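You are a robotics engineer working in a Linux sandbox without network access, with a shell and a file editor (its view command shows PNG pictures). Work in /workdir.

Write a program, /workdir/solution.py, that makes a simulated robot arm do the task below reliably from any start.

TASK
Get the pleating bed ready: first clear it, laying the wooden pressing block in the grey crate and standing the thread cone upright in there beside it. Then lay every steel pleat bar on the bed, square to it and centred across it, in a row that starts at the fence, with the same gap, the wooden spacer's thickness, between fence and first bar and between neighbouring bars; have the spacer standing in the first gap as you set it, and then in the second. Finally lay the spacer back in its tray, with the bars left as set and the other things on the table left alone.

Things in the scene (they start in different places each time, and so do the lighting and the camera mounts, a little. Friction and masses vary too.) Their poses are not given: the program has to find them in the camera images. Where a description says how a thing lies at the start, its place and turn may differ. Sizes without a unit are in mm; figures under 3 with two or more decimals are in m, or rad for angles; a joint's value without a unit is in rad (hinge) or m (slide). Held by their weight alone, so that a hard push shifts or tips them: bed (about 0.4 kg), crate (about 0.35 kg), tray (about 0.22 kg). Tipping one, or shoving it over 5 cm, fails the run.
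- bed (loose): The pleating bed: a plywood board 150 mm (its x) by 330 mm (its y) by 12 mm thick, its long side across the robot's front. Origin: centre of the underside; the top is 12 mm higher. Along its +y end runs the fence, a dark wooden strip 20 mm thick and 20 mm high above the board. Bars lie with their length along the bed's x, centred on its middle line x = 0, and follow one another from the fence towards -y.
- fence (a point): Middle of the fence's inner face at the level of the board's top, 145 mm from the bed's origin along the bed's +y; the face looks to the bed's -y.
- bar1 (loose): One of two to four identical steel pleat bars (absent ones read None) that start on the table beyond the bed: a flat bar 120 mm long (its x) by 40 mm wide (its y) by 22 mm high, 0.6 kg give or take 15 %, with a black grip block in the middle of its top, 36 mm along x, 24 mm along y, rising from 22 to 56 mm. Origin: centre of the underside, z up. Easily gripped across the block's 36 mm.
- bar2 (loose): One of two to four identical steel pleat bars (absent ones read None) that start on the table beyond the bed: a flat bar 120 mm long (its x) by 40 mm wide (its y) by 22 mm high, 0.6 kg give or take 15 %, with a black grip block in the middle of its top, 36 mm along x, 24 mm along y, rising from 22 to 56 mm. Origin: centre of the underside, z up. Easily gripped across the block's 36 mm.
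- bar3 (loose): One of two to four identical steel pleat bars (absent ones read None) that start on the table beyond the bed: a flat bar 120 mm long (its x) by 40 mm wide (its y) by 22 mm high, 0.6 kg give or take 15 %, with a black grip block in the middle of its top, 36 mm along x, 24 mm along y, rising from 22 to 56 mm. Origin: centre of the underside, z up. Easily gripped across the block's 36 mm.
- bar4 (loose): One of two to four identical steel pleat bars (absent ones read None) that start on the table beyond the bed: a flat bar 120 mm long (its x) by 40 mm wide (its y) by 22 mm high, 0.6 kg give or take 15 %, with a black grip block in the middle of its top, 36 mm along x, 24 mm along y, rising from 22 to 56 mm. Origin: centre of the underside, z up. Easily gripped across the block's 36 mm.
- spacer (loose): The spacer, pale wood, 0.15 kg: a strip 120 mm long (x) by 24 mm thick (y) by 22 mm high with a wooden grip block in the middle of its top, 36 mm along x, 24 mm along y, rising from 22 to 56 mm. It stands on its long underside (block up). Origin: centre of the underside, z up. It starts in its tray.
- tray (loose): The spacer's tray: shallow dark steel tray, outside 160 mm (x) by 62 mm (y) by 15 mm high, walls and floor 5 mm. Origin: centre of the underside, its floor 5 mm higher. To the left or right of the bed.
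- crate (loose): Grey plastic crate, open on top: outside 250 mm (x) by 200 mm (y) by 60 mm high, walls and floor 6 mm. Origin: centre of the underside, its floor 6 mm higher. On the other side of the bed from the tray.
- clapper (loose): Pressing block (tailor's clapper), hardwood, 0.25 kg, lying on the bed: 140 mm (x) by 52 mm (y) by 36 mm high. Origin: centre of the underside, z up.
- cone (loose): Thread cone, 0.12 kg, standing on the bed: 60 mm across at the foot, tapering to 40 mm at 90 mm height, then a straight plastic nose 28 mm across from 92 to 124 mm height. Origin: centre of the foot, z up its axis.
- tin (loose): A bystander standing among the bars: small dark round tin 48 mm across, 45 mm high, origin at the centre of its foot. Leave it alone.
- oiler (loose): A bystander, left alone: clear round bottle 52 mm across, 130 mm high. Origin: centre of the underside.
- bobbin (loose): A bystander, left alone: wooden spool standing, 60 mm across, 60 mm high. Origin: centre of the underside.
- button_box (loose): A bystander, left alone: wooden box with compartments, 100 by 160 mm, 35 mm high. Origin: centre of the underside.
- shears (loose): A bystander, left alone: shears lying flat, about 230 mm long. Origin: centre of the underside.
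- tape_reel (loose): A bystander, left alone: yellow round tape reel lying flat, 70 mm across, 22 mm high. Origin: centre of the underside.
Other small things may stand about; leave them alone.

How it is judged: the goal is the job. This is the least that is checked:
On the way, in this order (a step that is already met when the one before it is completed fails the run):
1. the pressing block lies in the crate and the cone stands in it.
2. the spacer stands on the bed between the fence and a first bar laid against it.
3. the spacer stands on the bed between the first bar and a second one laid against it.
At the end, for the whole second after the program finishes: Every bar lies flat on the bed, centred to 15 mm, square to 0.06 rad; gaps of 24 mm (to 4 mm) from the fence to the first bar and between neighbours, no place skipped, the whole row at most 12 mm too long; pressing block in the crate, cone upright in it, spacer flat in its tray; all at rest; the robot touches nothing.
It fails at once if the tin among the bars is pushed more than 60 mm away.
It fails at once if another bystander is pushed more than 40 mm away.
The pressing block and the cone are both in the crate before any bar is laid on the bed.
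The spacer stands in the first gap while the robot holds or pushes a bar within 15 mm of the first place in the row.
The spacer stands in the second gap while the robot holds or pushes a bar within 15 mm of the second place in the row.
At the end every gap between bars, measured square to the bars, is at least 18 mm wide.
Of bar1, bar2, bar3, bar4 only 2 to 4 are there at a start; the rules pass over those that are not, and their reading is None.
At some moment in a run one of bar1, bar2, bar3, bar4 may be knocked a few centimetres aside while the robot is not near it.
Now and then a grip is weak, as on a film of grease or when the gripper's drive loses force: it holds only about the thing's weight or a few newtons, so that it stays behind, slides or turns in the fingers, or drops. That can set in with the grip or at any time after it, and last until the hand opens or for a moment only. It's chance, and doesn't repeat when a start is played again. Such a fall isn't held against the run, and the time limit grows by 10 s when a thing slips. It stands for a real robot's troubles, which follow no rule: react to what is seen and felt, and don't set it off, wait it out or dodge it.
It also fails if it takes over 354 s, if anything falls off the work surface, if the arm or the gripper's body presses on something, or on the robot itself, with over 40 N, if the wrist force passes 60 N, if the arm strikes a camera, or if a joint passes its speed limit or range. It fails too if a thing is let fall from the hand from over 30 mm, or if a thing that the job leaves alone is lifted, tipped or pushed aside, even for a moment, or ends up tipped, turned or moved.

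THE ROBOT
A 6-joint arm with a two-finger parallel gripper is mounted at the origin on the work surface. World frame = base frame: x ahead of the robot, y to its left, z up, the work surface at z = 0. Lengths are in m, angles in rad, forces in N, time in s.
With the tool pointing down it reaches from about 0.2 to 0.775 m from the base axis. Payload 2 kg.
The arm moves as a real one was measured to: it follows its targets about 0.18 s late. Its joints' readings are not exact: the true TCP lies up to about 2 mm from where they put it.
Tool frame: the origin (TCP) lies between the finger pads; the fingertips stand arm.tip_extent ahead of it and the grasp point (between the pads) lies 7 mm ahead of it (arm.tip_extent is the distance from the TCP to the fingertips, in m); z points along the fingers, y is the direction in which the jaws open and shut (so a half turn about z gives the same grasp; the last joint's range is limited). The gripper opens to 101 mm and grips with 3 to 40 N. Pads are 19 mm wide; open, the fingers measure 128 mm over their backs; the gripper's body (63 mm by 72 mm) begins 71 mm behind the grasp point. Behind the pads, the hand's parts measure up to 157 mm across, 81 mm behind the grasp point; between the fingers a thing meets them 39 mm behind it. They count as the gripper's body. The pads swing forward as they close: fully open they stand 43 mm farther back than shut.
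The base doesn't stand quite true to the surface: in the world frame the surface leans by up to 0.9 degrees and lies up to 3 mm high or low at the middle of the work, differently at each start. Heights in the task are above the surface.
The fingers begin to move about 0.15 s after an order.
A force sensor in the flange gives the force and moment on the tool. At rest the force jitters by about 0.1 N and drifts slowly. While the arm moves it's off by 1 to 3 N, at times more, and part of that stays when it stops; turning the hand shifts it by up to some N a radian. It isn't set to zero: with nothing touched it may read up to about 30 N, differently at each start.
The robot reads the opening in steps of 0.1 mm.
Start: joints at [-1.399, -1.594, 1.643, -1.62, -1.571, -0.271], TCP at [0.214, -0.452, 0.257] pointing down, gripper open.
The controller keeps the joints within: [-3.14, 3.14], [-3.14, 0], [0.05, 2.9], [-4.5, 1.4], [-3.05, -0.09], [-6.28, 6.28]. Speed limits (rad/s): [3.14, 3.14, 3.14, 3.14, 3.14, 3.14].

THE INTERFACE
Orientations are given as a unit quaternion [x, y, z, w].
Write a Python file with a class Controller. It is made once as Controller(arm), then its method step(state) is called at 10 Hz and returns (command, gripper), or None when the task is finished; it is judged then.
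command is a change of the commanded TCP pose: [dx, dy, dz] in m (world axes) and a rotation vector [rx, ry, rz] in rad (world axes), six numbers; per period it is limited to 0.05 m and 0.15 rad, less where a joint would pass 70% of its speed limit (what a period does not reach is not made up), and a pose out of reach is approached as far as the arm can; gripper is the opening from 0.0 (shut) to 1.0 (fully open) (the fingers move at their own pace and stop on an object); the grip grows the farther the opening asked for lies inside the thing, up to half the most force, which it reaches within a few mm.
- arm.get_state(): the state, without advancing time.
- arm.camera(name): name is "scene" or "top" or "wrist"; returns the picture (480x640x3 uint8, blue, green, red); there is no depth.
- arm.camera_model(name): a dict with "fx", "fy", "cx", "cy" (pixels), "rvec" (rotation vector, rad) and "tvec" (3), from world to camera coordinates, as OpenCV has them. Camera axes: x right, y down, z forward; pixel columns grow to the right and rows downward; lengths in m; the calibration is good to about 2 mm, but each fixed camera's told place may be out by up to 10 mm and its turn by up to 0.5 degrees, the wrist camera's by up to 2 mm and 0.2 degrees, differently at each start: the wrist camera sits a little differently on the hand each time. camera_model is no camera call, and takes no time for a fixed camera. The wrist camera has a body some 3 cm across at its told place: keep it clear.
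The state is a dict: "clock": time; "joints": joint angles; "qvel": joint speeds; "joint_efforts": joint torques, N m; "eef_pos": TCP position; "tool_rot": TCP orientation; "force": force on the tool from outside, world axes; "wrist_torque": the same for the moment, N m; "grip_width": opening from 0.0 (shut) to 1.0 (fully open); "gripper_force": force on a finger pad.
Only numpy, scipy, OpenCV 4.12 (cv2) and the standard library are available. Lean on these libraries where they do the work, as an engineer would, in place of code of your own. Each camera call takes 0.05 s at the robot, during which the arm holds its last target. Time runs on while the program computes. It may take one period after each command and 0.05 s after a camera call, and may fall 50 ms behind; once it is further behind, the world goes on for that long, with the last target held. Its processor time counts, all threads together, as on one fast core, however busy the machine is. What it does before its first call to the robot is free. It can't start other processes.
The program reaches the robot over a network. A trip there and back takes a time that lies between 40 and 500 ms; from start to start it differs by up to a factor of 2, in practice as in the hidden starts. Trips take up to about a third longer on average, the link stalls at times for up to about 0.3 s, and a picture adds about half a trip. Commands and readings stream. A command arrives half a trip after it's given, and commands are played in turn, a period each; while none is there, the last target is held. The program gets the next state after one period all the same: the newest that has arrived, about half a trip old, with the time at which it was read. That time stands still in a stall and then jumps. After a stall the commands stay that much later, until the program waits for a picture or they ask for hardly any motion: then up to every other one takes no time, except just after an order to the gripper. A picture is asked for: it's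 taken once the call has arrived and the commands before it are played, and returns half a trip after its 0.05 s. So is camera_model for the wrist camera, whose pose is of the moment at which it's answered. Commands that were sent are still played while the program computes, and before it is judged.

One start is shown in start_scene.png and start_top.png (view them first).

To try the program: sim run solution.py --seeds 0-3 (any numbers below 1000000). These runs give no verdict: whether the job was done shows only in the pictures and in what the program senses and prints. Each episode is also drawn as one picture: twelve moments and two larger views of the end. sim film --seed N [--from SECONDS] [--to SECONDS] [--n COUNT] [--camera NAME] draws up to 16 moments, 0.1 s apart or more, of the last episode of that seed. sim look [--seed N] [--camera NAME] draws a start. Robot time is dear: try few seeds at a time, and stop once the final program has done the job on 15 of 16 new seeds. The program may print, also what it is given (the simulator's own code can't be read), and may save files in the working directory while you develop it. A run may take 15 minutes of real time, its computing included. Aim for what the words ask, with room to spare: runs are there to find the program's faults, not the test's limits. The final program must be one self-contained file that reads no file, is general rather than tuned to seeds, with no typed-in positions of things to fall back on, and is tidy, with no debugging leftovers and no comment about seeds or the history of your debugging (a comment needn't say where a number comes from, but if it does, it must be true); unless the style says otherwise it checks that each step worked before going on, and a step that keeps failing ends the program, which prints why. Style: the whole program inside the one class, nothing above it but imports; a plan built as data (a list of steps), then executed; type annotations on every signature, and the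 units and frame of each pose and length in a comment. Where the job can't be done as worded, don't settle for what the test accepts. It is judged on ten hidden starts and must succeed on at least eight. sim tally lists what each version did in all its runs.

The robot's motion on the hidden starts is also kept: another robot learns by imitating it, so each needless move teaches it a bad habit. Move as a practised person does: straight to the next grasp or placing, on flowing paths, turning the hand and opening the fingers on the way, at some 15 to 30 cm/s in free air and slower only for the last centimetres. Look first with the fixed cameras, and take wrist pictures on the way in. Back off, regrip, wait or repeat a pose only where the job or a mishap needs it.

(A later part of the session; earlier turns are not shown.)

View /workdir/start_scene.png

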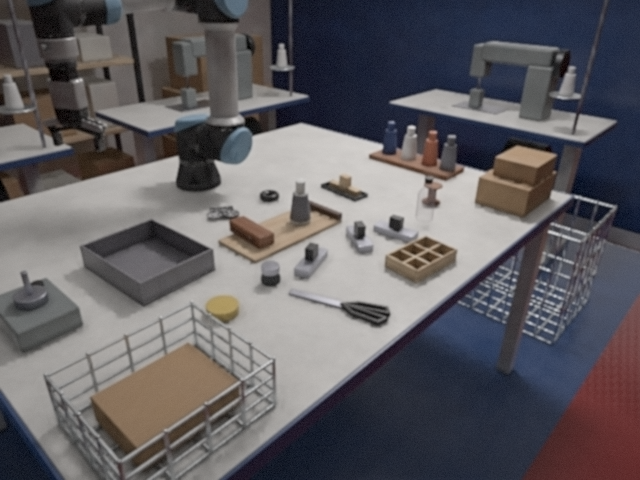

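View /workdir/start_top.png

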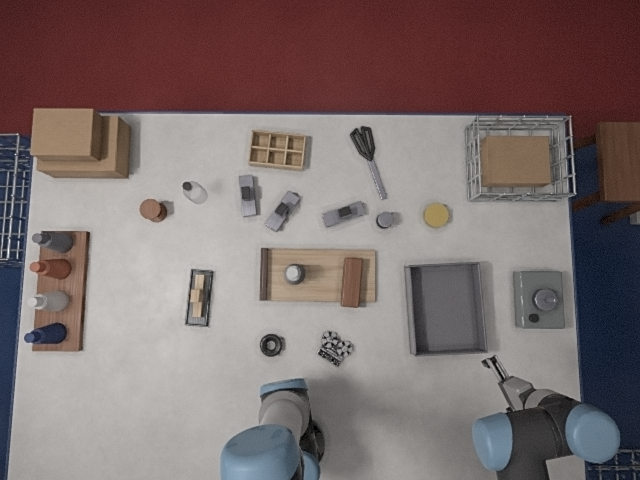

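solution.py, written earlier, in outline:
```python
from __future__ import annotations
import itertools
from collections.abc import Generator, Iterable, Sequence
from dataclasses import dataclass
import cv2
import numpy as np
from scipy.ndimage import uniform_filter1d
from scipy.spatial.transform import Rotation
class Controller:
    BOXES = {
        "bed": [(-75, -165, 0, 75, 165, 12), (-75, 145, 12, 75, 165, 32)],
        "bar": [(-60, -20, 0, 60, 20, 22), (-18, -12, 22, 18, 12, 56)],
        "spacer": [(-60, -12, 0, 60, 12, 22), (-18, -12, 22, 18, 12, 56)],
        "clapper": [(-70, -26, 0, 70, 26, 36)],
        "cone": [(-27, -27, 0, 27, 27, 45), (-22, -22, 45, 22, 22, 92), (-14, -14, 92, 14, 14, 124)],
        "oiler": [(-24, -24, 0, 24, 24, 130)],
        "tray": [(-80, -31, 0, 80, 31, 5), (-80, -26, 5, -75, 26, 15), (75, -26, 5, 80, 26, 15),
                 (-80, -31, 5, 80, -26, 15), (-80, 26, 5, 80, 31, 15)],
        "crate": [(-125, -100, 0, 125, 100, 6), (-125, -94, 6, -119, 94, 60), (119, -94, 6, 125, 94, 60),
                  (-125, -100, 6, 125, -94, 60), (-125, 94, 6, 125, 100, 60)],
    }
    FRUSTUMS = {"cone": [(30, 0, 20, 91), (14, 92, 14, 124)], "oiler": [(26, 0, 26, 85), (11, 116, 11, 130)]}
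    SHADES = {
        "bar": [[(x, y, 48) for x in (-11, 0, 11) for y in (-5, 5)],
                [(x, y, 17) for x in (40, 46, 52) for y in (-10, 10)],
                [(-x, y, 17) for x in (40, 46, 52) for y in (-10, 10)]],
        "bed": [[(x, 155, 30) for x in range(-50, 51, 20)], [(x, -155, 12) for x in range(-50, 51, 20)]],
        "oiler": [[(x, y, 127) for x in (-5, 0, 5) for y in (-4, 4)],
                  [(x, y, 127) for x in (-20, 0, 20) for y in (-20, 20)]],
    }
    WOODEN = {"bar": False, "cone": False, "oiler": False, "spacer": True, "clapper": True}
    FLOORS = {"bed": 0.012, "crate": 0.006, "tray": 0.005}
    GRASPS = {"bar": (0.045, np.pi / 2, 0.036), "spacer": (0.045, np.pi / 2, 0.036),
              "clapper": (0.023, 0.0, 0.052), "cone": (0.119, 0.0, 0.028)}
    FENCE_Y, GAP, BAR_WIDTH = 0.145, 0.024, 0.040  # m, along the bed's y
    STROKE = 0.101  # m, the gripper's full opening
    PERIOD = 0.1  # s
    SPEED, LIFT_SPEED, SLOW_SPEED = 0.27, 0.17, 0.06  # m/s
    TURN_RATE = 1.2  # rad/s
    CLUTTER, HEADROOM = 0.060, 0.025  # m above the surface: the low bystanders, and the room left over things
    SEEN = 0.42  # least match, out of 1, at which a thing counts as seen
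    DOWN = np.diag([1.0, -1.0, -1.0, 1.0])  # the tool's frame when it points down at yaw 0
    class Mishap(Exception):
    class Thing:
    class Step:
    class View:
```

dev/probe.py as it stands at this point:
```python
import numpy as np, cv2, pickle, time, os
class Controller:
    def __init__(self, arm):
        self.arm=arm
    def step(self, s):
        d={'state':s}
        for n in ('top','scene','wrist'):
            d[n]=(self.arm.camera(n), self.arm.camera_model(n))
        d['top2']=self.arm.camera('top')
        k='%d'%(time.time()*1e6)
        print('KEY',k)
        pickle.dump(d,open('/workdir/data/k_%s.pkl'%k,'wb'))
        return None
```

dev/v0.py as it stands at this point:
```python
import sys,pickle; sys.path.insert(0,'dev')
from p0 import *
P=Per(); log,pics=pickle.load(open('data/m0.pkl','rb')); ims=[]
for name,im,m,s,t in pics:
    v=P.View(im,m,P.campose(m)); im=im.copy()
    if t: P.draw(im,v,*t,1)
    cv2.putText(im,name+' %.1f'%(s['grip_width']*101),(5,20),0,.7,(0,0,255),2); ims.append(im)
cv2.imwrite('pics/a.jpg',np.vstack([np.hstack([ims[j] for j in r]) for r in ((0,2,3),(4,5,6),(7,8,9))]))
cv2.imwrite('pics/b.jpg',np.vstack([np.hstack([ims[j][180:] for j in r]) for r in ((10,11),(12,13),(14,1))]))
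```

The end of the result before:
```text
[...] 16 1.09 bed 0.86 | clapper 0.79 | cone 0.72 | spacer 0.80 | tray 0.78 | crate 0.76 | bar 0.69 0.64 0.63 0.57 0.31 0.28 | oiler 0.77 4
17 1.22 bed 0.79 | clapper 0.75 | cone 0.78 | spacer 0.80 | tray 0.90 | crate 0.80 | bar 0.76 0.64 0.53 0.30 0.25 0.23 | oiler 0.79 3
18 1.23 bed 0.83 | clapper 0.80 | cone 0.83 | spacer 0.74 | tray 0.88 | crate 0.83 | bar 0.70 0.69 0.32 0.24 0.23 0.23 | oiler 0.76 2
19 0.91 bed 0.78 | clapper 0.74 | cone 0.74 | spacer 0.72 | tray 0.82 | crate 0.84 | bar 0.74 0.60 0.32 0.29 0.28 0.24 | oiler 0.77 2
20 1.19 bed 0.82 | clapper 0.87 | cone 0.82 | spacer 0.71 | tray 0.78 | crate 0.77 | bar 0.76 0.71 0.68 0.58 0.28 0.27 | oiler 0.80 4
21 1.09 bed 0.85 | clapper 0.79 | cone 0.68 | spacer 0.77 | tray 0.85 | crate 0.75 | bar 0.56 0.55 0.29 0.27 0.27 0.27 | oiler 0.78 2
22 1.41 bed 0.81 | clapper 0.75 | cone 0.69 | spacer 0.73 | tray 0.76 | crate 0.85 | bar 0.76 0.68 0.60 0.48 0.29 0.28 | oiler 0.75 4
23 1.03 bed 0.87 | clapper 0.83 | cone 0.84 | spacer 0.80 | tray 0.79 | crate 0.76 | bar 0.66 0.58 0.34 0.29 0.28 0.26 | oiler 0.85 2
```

```bash
cd /workdir; cat > dev/wrap.py <<'E'

import pickle, time, traceback
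Base = Controller
VERBOSE = __V__
class Spy:
    def __init__(s,a,c): s.a=a; s.c=c; s.tip_extent=a.tip_extent; s.camera_model=a.camera_model; s.get_state=a.get_state
    def camera(s,n): s.im=s.a.camera(n); return s.im
class Controller(Base):
    def __init__(self, arm):
        super().__init__(Spy(arm,self)); self.L=[]; self.P=[]; self.phase=''; self.T=[]
    def say(self,*a):
        t=' '.join(str(x) for x in a); self.T.append('%.1f '%self.state['clock']+t)
        if VERBOSE: print(self.T[-1])
    def step(self,s):
        try: r=super().step(s)
        except Exception: print(traceback.format_exc()); r=None
        self.L.append((s,self.stance.copy(),self.opening,self.phase,self.held and self.held.kind))
        if r is None or len(self.L)%__DUMP__==0:
            if not hasattr(self,'key'): self.key='%d'%(time.time()*1e6); print('KEY',self.key)
            pickle.dump((self.L,self.P,self.T),open('/workdir/data/k_%s.pkl'%self.key,'wb'))
        return r
    def keep(self,v,m):
        self.P.append(dict(t=self.state['clock'],im=self.arm.im,pose=v.pose,model=m,free=v.free,phase=self.phase,fits=[],neutral=getattr(self,'neutral',None),
            things=[(t.kind,t.pose.copy()) for t in self.things],state=self.state,surface=self.surface)); return v
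    def wrist_view(self):
        v=self.keep(super().wrist_view(),self.wrist_model); return v
    def top_view(self): return self.keep(super().top_view(),self.top_model)
    def attempt(self,step,*a):
        self.phase=step.name; self.say('==',step.name,'lag %.2f'%self.lag,(self.surface*1e3).round(1))
        yield from super().attempt(step,*a)
        e=self.relative(self.goal(step),step.thing.pose)
        self.say('   result',(e[:3,3]*1e3).round(1),'%.3f'%self.half_turns(self.yaw_of(e)))
    def track(self,v,t,*a,**k):
        b=t.pose; t0=time.process_time(); r=super().track(v,t,*a,**k); e=self.relative(b,t.pose)
        self.say('   track',t.kind,'%.2f'%t.match,(e[:3,3]*1e3).round(1),'%.3f'%self.yaw_of(e),'cpu %.2f'%(time.process_time()-t0)); self.P[-1]['fits'].append((t.kind,t.pose.copy(),t.match)); return r
    def track_held(self,v):
        t=self.held; b=t.pose; t0=time.process_time(); r=super().track_held(v); e=self.relative(b,t.pose)
        self.say('   held',t.kind,'%.2f'%t.match,(e[:3,3]*1e3).round(1),Rotation.from_matrix(e[:3,:3]).as_rotvec().round(3),'settle %.1f'%(1e3*np.linalg.norm(self.state['eef_pos']-self.stance[:3])),'cpu %.2f'%(time.process_time()-t0)); self.P[-1]['fits'].append((t.kind,t.pose.copy(),t.match)); return r
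    def touch_down(self,*a):
        z=self.stance[2]; yield from super().touch_down(*a); self.say('   touch after %.1f'%((z-self.state['eef_pos'][2])*1e3))
E
cat > dev/go.py <<'E'
import sys,subprocess,re,os
seeds=sys.argv[1]; v='v' in sys.argv[2:]
src=open('solution.py').read()+open('dev/wrap.py').read().replace('__V__',str(v)).replace('__DUMP__','50' if 'd' in sys.argv[2:] else '100000')
for a in sys.argv[2:]:
    if a.endswith('.py'): src+=open(a).read()
open('dev/run.py','w').write(src)
t=subprocess.run(['sim','run','dev/run.py','--seeds',seeds],capture_output=True,text=True); t=t.stdout+t.stderr
for blk in re.split(r'(?m)^(?=seed \d+:)',t):
    m=re.match(r'seed (\d+):.*?KEY (\d+)',blk,re.S)
    if m: os.rename(f'data/k_{m[2]}.pkl',f'data/r{m[1]}.pkl')
print(re.sub(r'(?m)^ *(KEY \d+|printed:)\n','',t).replace("(forces smoothed over 0.04 s; joint_speed as a share of its limit)",""))
E
cat > dev/show.py <<'E'
import sys,pickle; sys.path.insert(0,'.')
from solution import *
class A: tip_extent=.022
c=Controller(A()); L,P,T=pickle.load(open(f'data/r{sys.argv[1]}.pkl','rb'))
ids=[int(a) for a in sys.argv[2:]] or range(len(P)); ims=[]
for i in ids:
    p=P[i]; v=c.View(p['im'],p['model'],p['pose']); v.free=p['free']; im=p['im'].copy()
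    cv2.drawContours(im,cv2.findContours(v.free,cv2.RETR_LIST,2)[0],-1,(255,128,0),1)
    for k,T_,m in p['fits']:
        for q in v.project(c.outline(v,k,T_,[])[0]): cv2.circle(im,tuple(np.rint(q).astype(int)),1 if len(ids)<10 else 2,(0,255,0) if m>c.SEEN else (0,0,255),-1)
    cv2.putText(im,'%d %.1f %s'%(i,p['t'],p['phase']),(5,25),0,.8,(0,0,255),2)
    ims.append(im if len(ids)<10 else cv2.resize(im,None,fx=.5,fy=.5,interpolation=cv2.INTER_AREA))
n=6 if len(ids)>=10 else 3 if len(ids)>4 else 2
ims+=[ims[0]*0]*(-len(ims)%n)
cv2.imwrite('pics/a.jpg',np.vstack([np.hstack(ims[i:i+n]) for i in range(0,len(ims),n)]))
E
cat > dev/txt.py <<'E'
import sys,pickle
for s in sys.argv[1:]: print('#####',s);print('\n'.join(pickle.load(open(f'data/r{s}.pkl','rb'))[2]))
E
time python3 dev/go.py 0; python3 dev/txt.py 0; python3 dev/show.py 0
```

View /workdir/pics/a.jpg

```text
seed 0: ran (117.56 s, 2.07 s of it while the program computed)
  peaks : {'wrist_N': 27.49, 'joint_speed': 0.51}
    31.7 s, spacer into gap 1: the spacer did not come to rest on its spot.
    77.7 s, bar 4 onto the bed: the place is not as it was left.
    87.2 s, bar 3 onto the bed: the place is not as it was left.
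    109.3 s, bar 3 onto the bed: the bar slipped out of the fingers.
    Stopped: 'bar 2 onto the bed' keeps failing.
seed 0 drawn, picture: /workdir/pics/film_28_0.png
1 run

##### 0
0.0 == cone into the crate lag 0.36 [0. 0. 0.]
3.9    track cone 0.71 [-1.9 -1.2  0.9] 0.000 cpu 0.01
8.1    held cone 0.54 [-1.9  0.7 -0. ] [ 0.     0.001 -0.   ] settle 0.1 cpu 0.02
8.1    track crate 0.66 [-0.1 -3.3  1.3] -0.012 cpu 0.02
10.2    touch after 4.2
10.7    track crate 0.74 [0.1 0.5 0.2] 0.003 cpu 0.02
10.7    track cone 0.65 [ 1.8 -2.5  2.8] -0.000 cpu 0.00
10.7    result [ 1.7 -3.1 -0.1] -0.003
10.7 == block into the crate lag 0.36 [-0.6 -2.4  1.9]
13.9    track clapper 0.85 [-1.4  0.4 -3.2] -0.003 cpu 0.02
18.3    held clapper 0.90 [-0.8 -1.   0.1] [-0.    -0.001  0.   ] settle 0.2 cpu 0.01
18.3    track crate 0.60 [-2.6  2.5  0.2] -0.005 cpu 0.02
21.4    touch after 8.6
21.9    track crate 0.63 [-0.  -0.5  1. ] 0.001 cpu 0.02
21.9    track clapper 0.93 [ 0.1 -0.5  1. ] 0.001 cpu 0.00
21.9    result [ 0.2  0.1 -7. ] 0.000
21.9 == spacer into gap 1 lag 0.36 [-4.  -3.9  2.1]
25.4    track spacer 0.55 [ -1.8 -10.5  -1. ] 0.098 cpu 0.02
29.2    held spacer 0.38 [-0.3  2.8 -0. ] [-0.    -0.    -0.002] settle 0.4 cpu 0.01
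29.2    track bed 0.75 [-1.  -4.2 -0.2] -0.006 cpu 0.02
31.2    touch after 2.8
31.7    track bed 0.82 [-0.3  2.6  1.5] -0.011 cpu 0.02
31.7    track spacer 0.46 [ 1.8 -2.6  1.1] -0.031 cpu 0.01
31.7    result [ 0.9 -5.2 -1.7] -0.020
31.7 == spacer into gap 1 lag 0.36 [-3.6 -2.5  2.5]
32.7    track spacer 0.63 [-0.1  0.1  1.7] 0.006 cpu 0.02
35.6    held spacer 0.65 [ 1.7 -0.6  2.5] [-0.089  0.     0.004] settle 0.1 cpu 0.01
35.6    track bed 0.76 [-0.   0.  -0.9] -0.001 cpu 0.02
36.6    touch after -1.9
37.0    track bed 0.86 [-0.1  2.4  1.6] -0.012 cpu 0.02
37.0    track spacer 0.53 [-0.7  1.1 -4.9] -0.019 cpu 0.00
37.0    result [-1.3 -2.1 -3.1] -0.008
37.0 == bar 1 onto the bed lag 0.36 [-2.5 -2.1  2.3]
39.4    track bar 0.79 [ 0.7 -6.1 -2.6] -0.053 cpu 0.03
43.6    held bar 0.80 [1.3 2.1 0.2] [0.    0.    0.001] settle 0.4 cpu 0.02
43.6    track bed 0.90 [ 0.4  0.1 -0.6] -0.002 cpu 0.02
43.6    track spacer 0.83 [-0.4  1.1  1.7] -0.001 cpu 0.00
45.5    touch after 2.8
45.9    track bed 0.85 [-0.9 -0.1 -1.9] 0.003 cpu 0.02
45.9    track spacer 0.69 [1.3 1.5 4.3] -0.001 cpu 0.00
45.9    track bar 0.73 [ 0.  -0.3 -0.3] -0.002 cpu 0.01
45.9    result [ 1.2 -1.4  0.4] -0.004
45.9 == spacer into gap 2 lag 0.36 [-7.6 -0.5  4.8]
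47.1    track spacer 0.61 [-0.4  1.  -0.8] 0.002 cpu 0.02
50.2    held spacer 0.77 [ 1.7 -2.4  0. ] [-0.001  0.     0.002] settle 0.3 cpu 0.01
50.2    track bed 0.94 [1.1 1.8 1.6] -0.005 cpu 0.02
50.2    track bar 0.91 [-1.3 -0.5 -1.3] 0.009 cpu 0.00
52.0    touch after 1.5
52.6    track bed 0.91 [ 0.2 -1.3  0.2] 0.006 cpu 0.02
52.6    track bar 0.78 [0.4 1.7 1.4] -0.006 cpu 0.00
52.6    track spacer 0.62 [-0.5 -0.6 -1.7] -0.001 cpu 0.00
52.6    result [ 0.1 -1.2 -1.9] -0.007
52.6 == bar 2 onto the bed lag 0.36 [-7.5 -0.   4.9]
54.5    track bar 0.83 [ 0.9 -4.7 -2.3] -0.014 cpu 0.03
58.4    held bar 0.88 [1.4 1.2 3.7] [-0.012  0.     0.004] settle 0.6 cpu 0.02
58.4    track bed 0.93 [ 0.6  0.1 -0.2] -0.002 cpu 0.02
58.4    track spacer 0.85 [-0.1  1.5  1.4] 0.008 cpu 0.00
58.4    track bar 0.85 [-0.4  0.4 -0.8] 0.010 cpu 0.00
59.6    touch after 0.2
60.1    track bed 0.91 [-0.3 -2.5  0.3] 0.000 cpu 0.02
60.1    track spacer 0.69 [-0.   2.1 -0.4] 0.002 cpu 0.00
60.1    track bar 0.89 [ 0.4  2.3 -0.5] 0.004 cpu 0.01
60.1    track bar 0.72 [-0.3 -0.8 -1.9] -0.006 cpu 0.00
60.1    result [-0.  -0.8 -1. ] -0.006
60.1 == bar 3 onto the bed lag 0.36 [-8.9  0.4  5.7]
62.4    track bar 0.61 [  0.6 -13.6   0.4] -0.245 cpu 0.03
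69.1    held bar 0.83 [ 1.3 -6.4  3.9] [-0.037 -0.003 -0.025] settle 0.5 cpu 0.02
69.1    track bed 0.91 [ 0.9  1.1 -1.4] -0.002 cpu 0.02
69.1    track bar 0.89 [0.1 0.4 2.1] 0.002 cpu 0.00
70.3    touch after 0.2
70.8    track bed 0.89 [-0.4 -0.1  0.8] 0.000 cpu 0.02
70.8    track bar 0.86 [-0.  -0.5 -2.2] 0.005 cpu 0.00
70.8    track bar 0.82 [-0.  -0.8 -1.4] 0.004 cpu 0.01
70.8    result [ 0.3 -0.3 -0.9] 0.004
70.8 == bar 4 onto the bed lag 0.36 [-8.6  0.6  5.6]
73.0    track bar 0.50 [-0.8 45.1  0.3] 0.014 cpu 0.03
77.7    held bar 0.81 [1.7 7.3 1.3] [-0.031  0.    -0.005] settle 0.5 cpu 0.02
77.7    track bed 0.90 [ 1.   4.9 -0.8] 0.003 cpu 0.02
77.7    track bar 0.90 [-0.1 -4.2 -0.8] -0.004 cpu 0.00
77.7    result [-0.1 -3.3 33.9] -0.008
77.7 == bar out of the way lag 0.36 [-7.8  0.7  5.2]
80.5    held bar 0.75 [-0.2  0.1  0.2] [-0.003 -0.    -0.001] settle 0.6 cpu 0.02
81.5    touch after -0.9
81.9    track bar 0.71 [-0.3 -1.  -0.7] 0.008 cpu 0.00
81.9    result [-0.2 -1.2  1.6] 0.008
81.9 == bar 3 onto the bed lag 0.36 [-6.3  0.9  4.5]
84.3    track bar 0.84 [-1.8 -2.1  1.6] -0.007 cpu 0.03
87.2    held bar 0.83 [ 1.2  1.2 -0.1] [-0.003  0.     0.004] settle 0.6 cpu 0.02
87.2    track bed 0.90 [-0.8  1.4  0.5] -0.002 cpu 0.02
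87.2    track bar 0.88 [-0.1 -5.4  1.4] -0.003 cpu 0.00
87.2    result [ 1.6 -4.6 31. ] 0.006
87.2 == bar out of the way lag 0.36 [-6.3  0.9  4.5]
89.9    held bar 0.74 [0.5 0.1 0.4] [0.001 0.    0.001] settle 0.6 cpu 0.02
90.9    touch after -1.6
91.4    track bar 0.69 [-0.8 -0.8 -0.8] -0.008 cpu 0.00
91.4    result [-0.4 -1.4  2.3] -0.008
91.4 == bar 2 onto the bed lag 0.36 [-5.7  1.3  4.3]
93.6    track bar 0.59 [-1.3 -2.9 -0.2] 0.000 cpu 0.04
96.6    held bar 0.79 [1.1 1.3 0.1] [0.001 0.    0.001] settle 0.6 cpu 0.02
96.6    track bed 0.93 [-0.7  1.6  0.6] 0.000 cpu 0.02
96.6    track spacer 0.55 [ 0.1 -0.9  0.4] 0.009 cpu 0.00
96.6    track bar 0.59 [ 0.1 -2.5  0.1] -0.012 cpu 0.00
98.1    touch after 1.7
98.6    track bed 0.91 [-0.3 -1.5  0.3] -0.000 cpu 0.02
98.6    track spacer 0.74 [0.1 1.9 0.7] -0.003 cpu 0.00
98.6    track bar 0.90 [-0.5  3.4  1. ] 0.008 cpu 0.00
98.6    track bar 0.72 [ 0.3 -0.5 -0.7] -0.007 cpu 0.01
98.6    result [ 0.5 -1.1 -1.2] -0.007
98.6 == bar 1 onto the bed lag 0.36 [-5.9  1.5  4.4]
99.8    track bar 0.82 [-0.7  0.8 -0.3] -0.008 cpu 0.04
102.8    held bar 0.94 [ 1.1 -2.  -0.2] [-0.004 -0.     0.001] settle 0.5 cpu 0.02
102.8    track bed 0.82 [-0.5 -5.4 -0.1] 0.000 cpu 0.02
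104.5    touch after 1.8
104.9    track bed 0.89 [-0.   0.2  0.3] 0.000 cpu 0.02
104.9    track bar 0.83 [ 0.2 -0.  -0.5] -0.002 cpu 0.01
104.9    result [ 0.3  0.2 -1.1] -0.002
104.9 == bar 3 onto the bed lag 0.36 [-6.   1.5  4.6]
107.2    track bar 0.73 [ 0.7  0.1 -1.9] 0.015 cpu 0.03
109.3    result [ 63.2 335.  -13.1] 1.447
109.3 == bar 3 onto the bed lag 0.36 [-5.9  1.6  4.5]
110.0    track bar 0.77 [ 1.6  0.2 -0.2] 0.001 cpu 0.04
114.4    held bar 0.85 [1.5 0.8 4.4] [-0.029 -0.     0.001] settle 0.6 cpu 0.02
114.4    track bed 0.91 [ 1.5 -0.3 -1.2] -0.002 cpu 0.02
114.4    track bar 0.88 [-0.1 -0.2 -0. ] 0.004 cpu 0.01
115.6    touch after 0.2
116.1    track bed 0.90 [-0.3 -1.4  0.3] 0.000 cpu 0.02
116.1    track bar 0.87 [0.1 1.3 0.3] 0.006 cpu 0.01
116.1    track bar 0.77 [-0.2 -0.3 -1.5] 0.002 cpu 0.01
116.1    result [-0.  -0.3 -0.5] 0.002
116.1 == bar 2 onto the bed lag 0.36 [-5.9  1.6  4.5]

real	1m31.494s
user	0m0.037s
sys	0m0.017s
```

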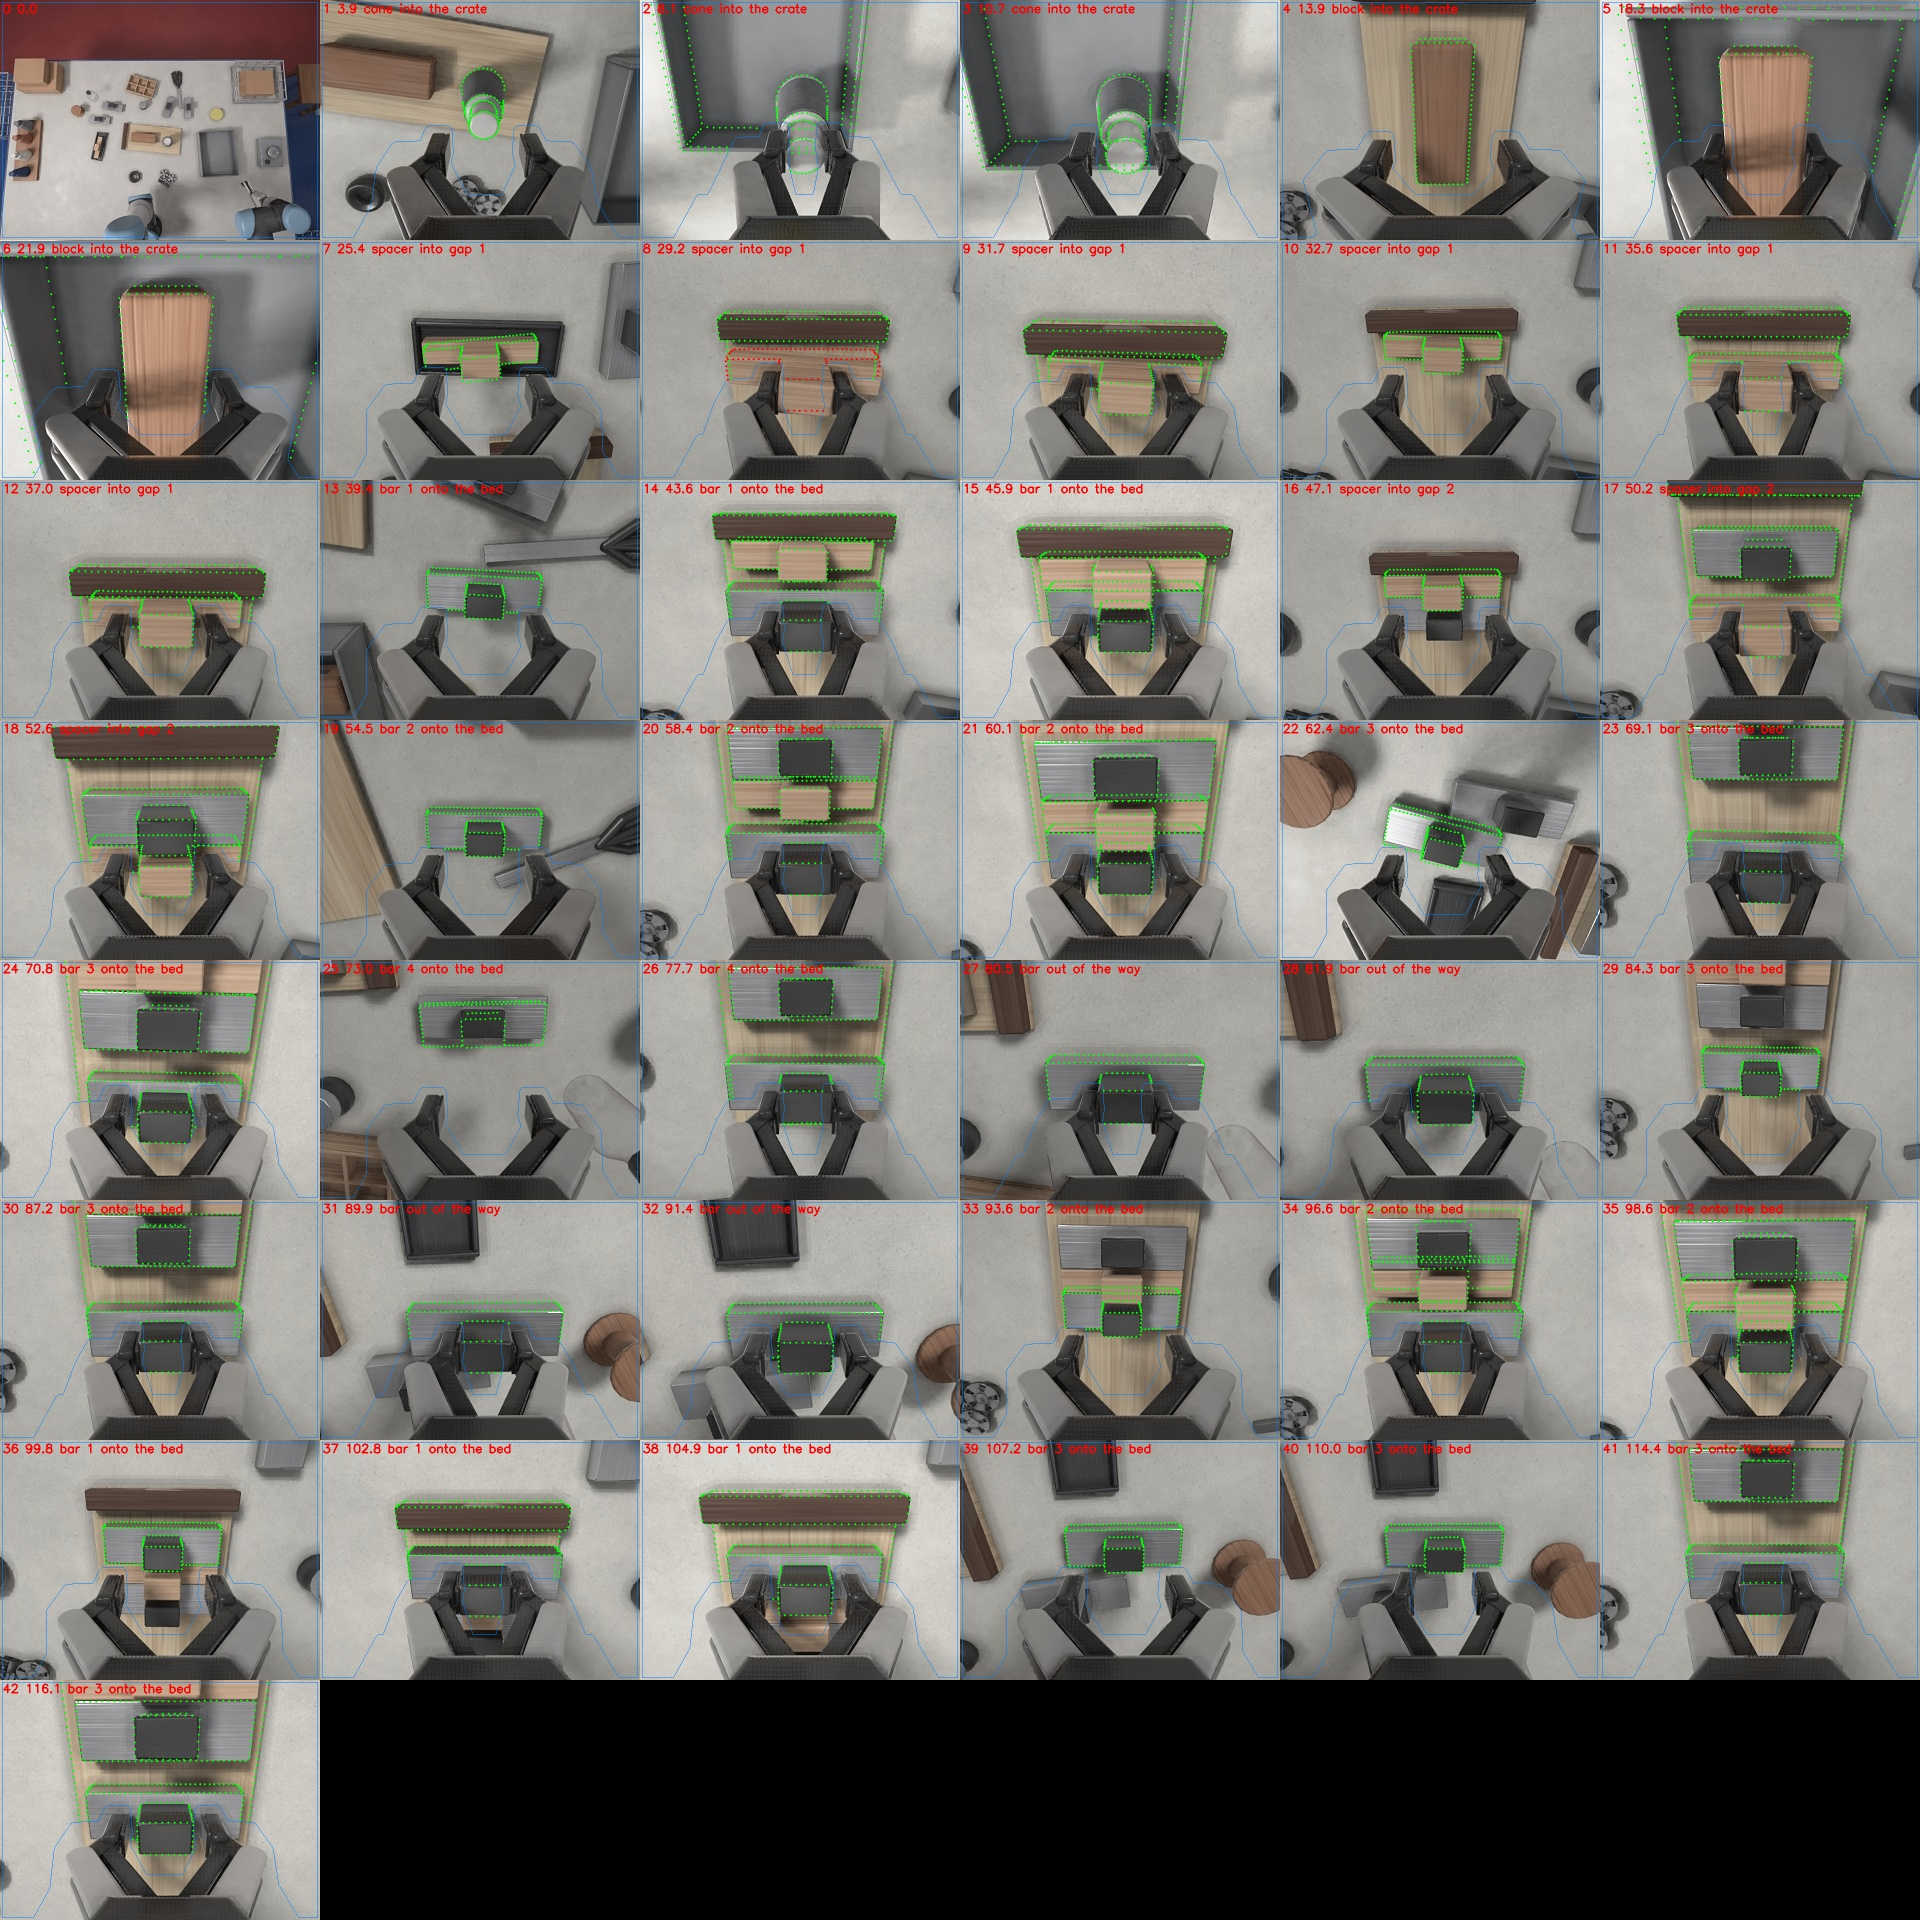

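```bash
cd /workdir; cat > dev/zoom.py <<'E'
import sys,pickle; sys.path.insert(0,'.')
from solution import *
class A: tip_extent=.022
c=Controller(A()); L,P,T=pickle.load(open(f'data/r{sys.argv[1]}.pkl','rb'))
ims=[]
for i in map(int,sys.argv[2:]):
    p=P[i]; v=c.View(p['im'],p['model'],p['pose']); v.free=p['free']; im=cv2.resize(p['im'][50:350,110:540],None,fx=2,fy=2,interpolation=cv2.INTER_CUBIC)
    th=[c.Thing(k,T_) for k,T_,m in p['fits']]
    for t,col in zip(th,((0,255,0),(255,255,0),(255,0,255),(0,255,255))):
        for q in v.project(c.outline(v,t.kind,t.pose,[o for o in th if o is not t])[0]): cv2.circle(im,tuple(np.rint((q-[110,50])*2+.5).astype(int)),1,col,-1)
    cv2.putText(im,'%d %.1f %s'%(i,p['t'],p['phase']),(5,25),0,.8,(0,0,255),2); ims.append(im)
ims+=[ims[0]*0]*(-len(ims)%2)
cv2.imwrite('pics/b.jpg',np.vstack([np.hstack(ims[i:i+2]) for i in range(0,len(ims),2)]))
E
python3 dev/zoom.py 0 4 7 8 12 15 20
```

View /workdir/pics/b.jpg

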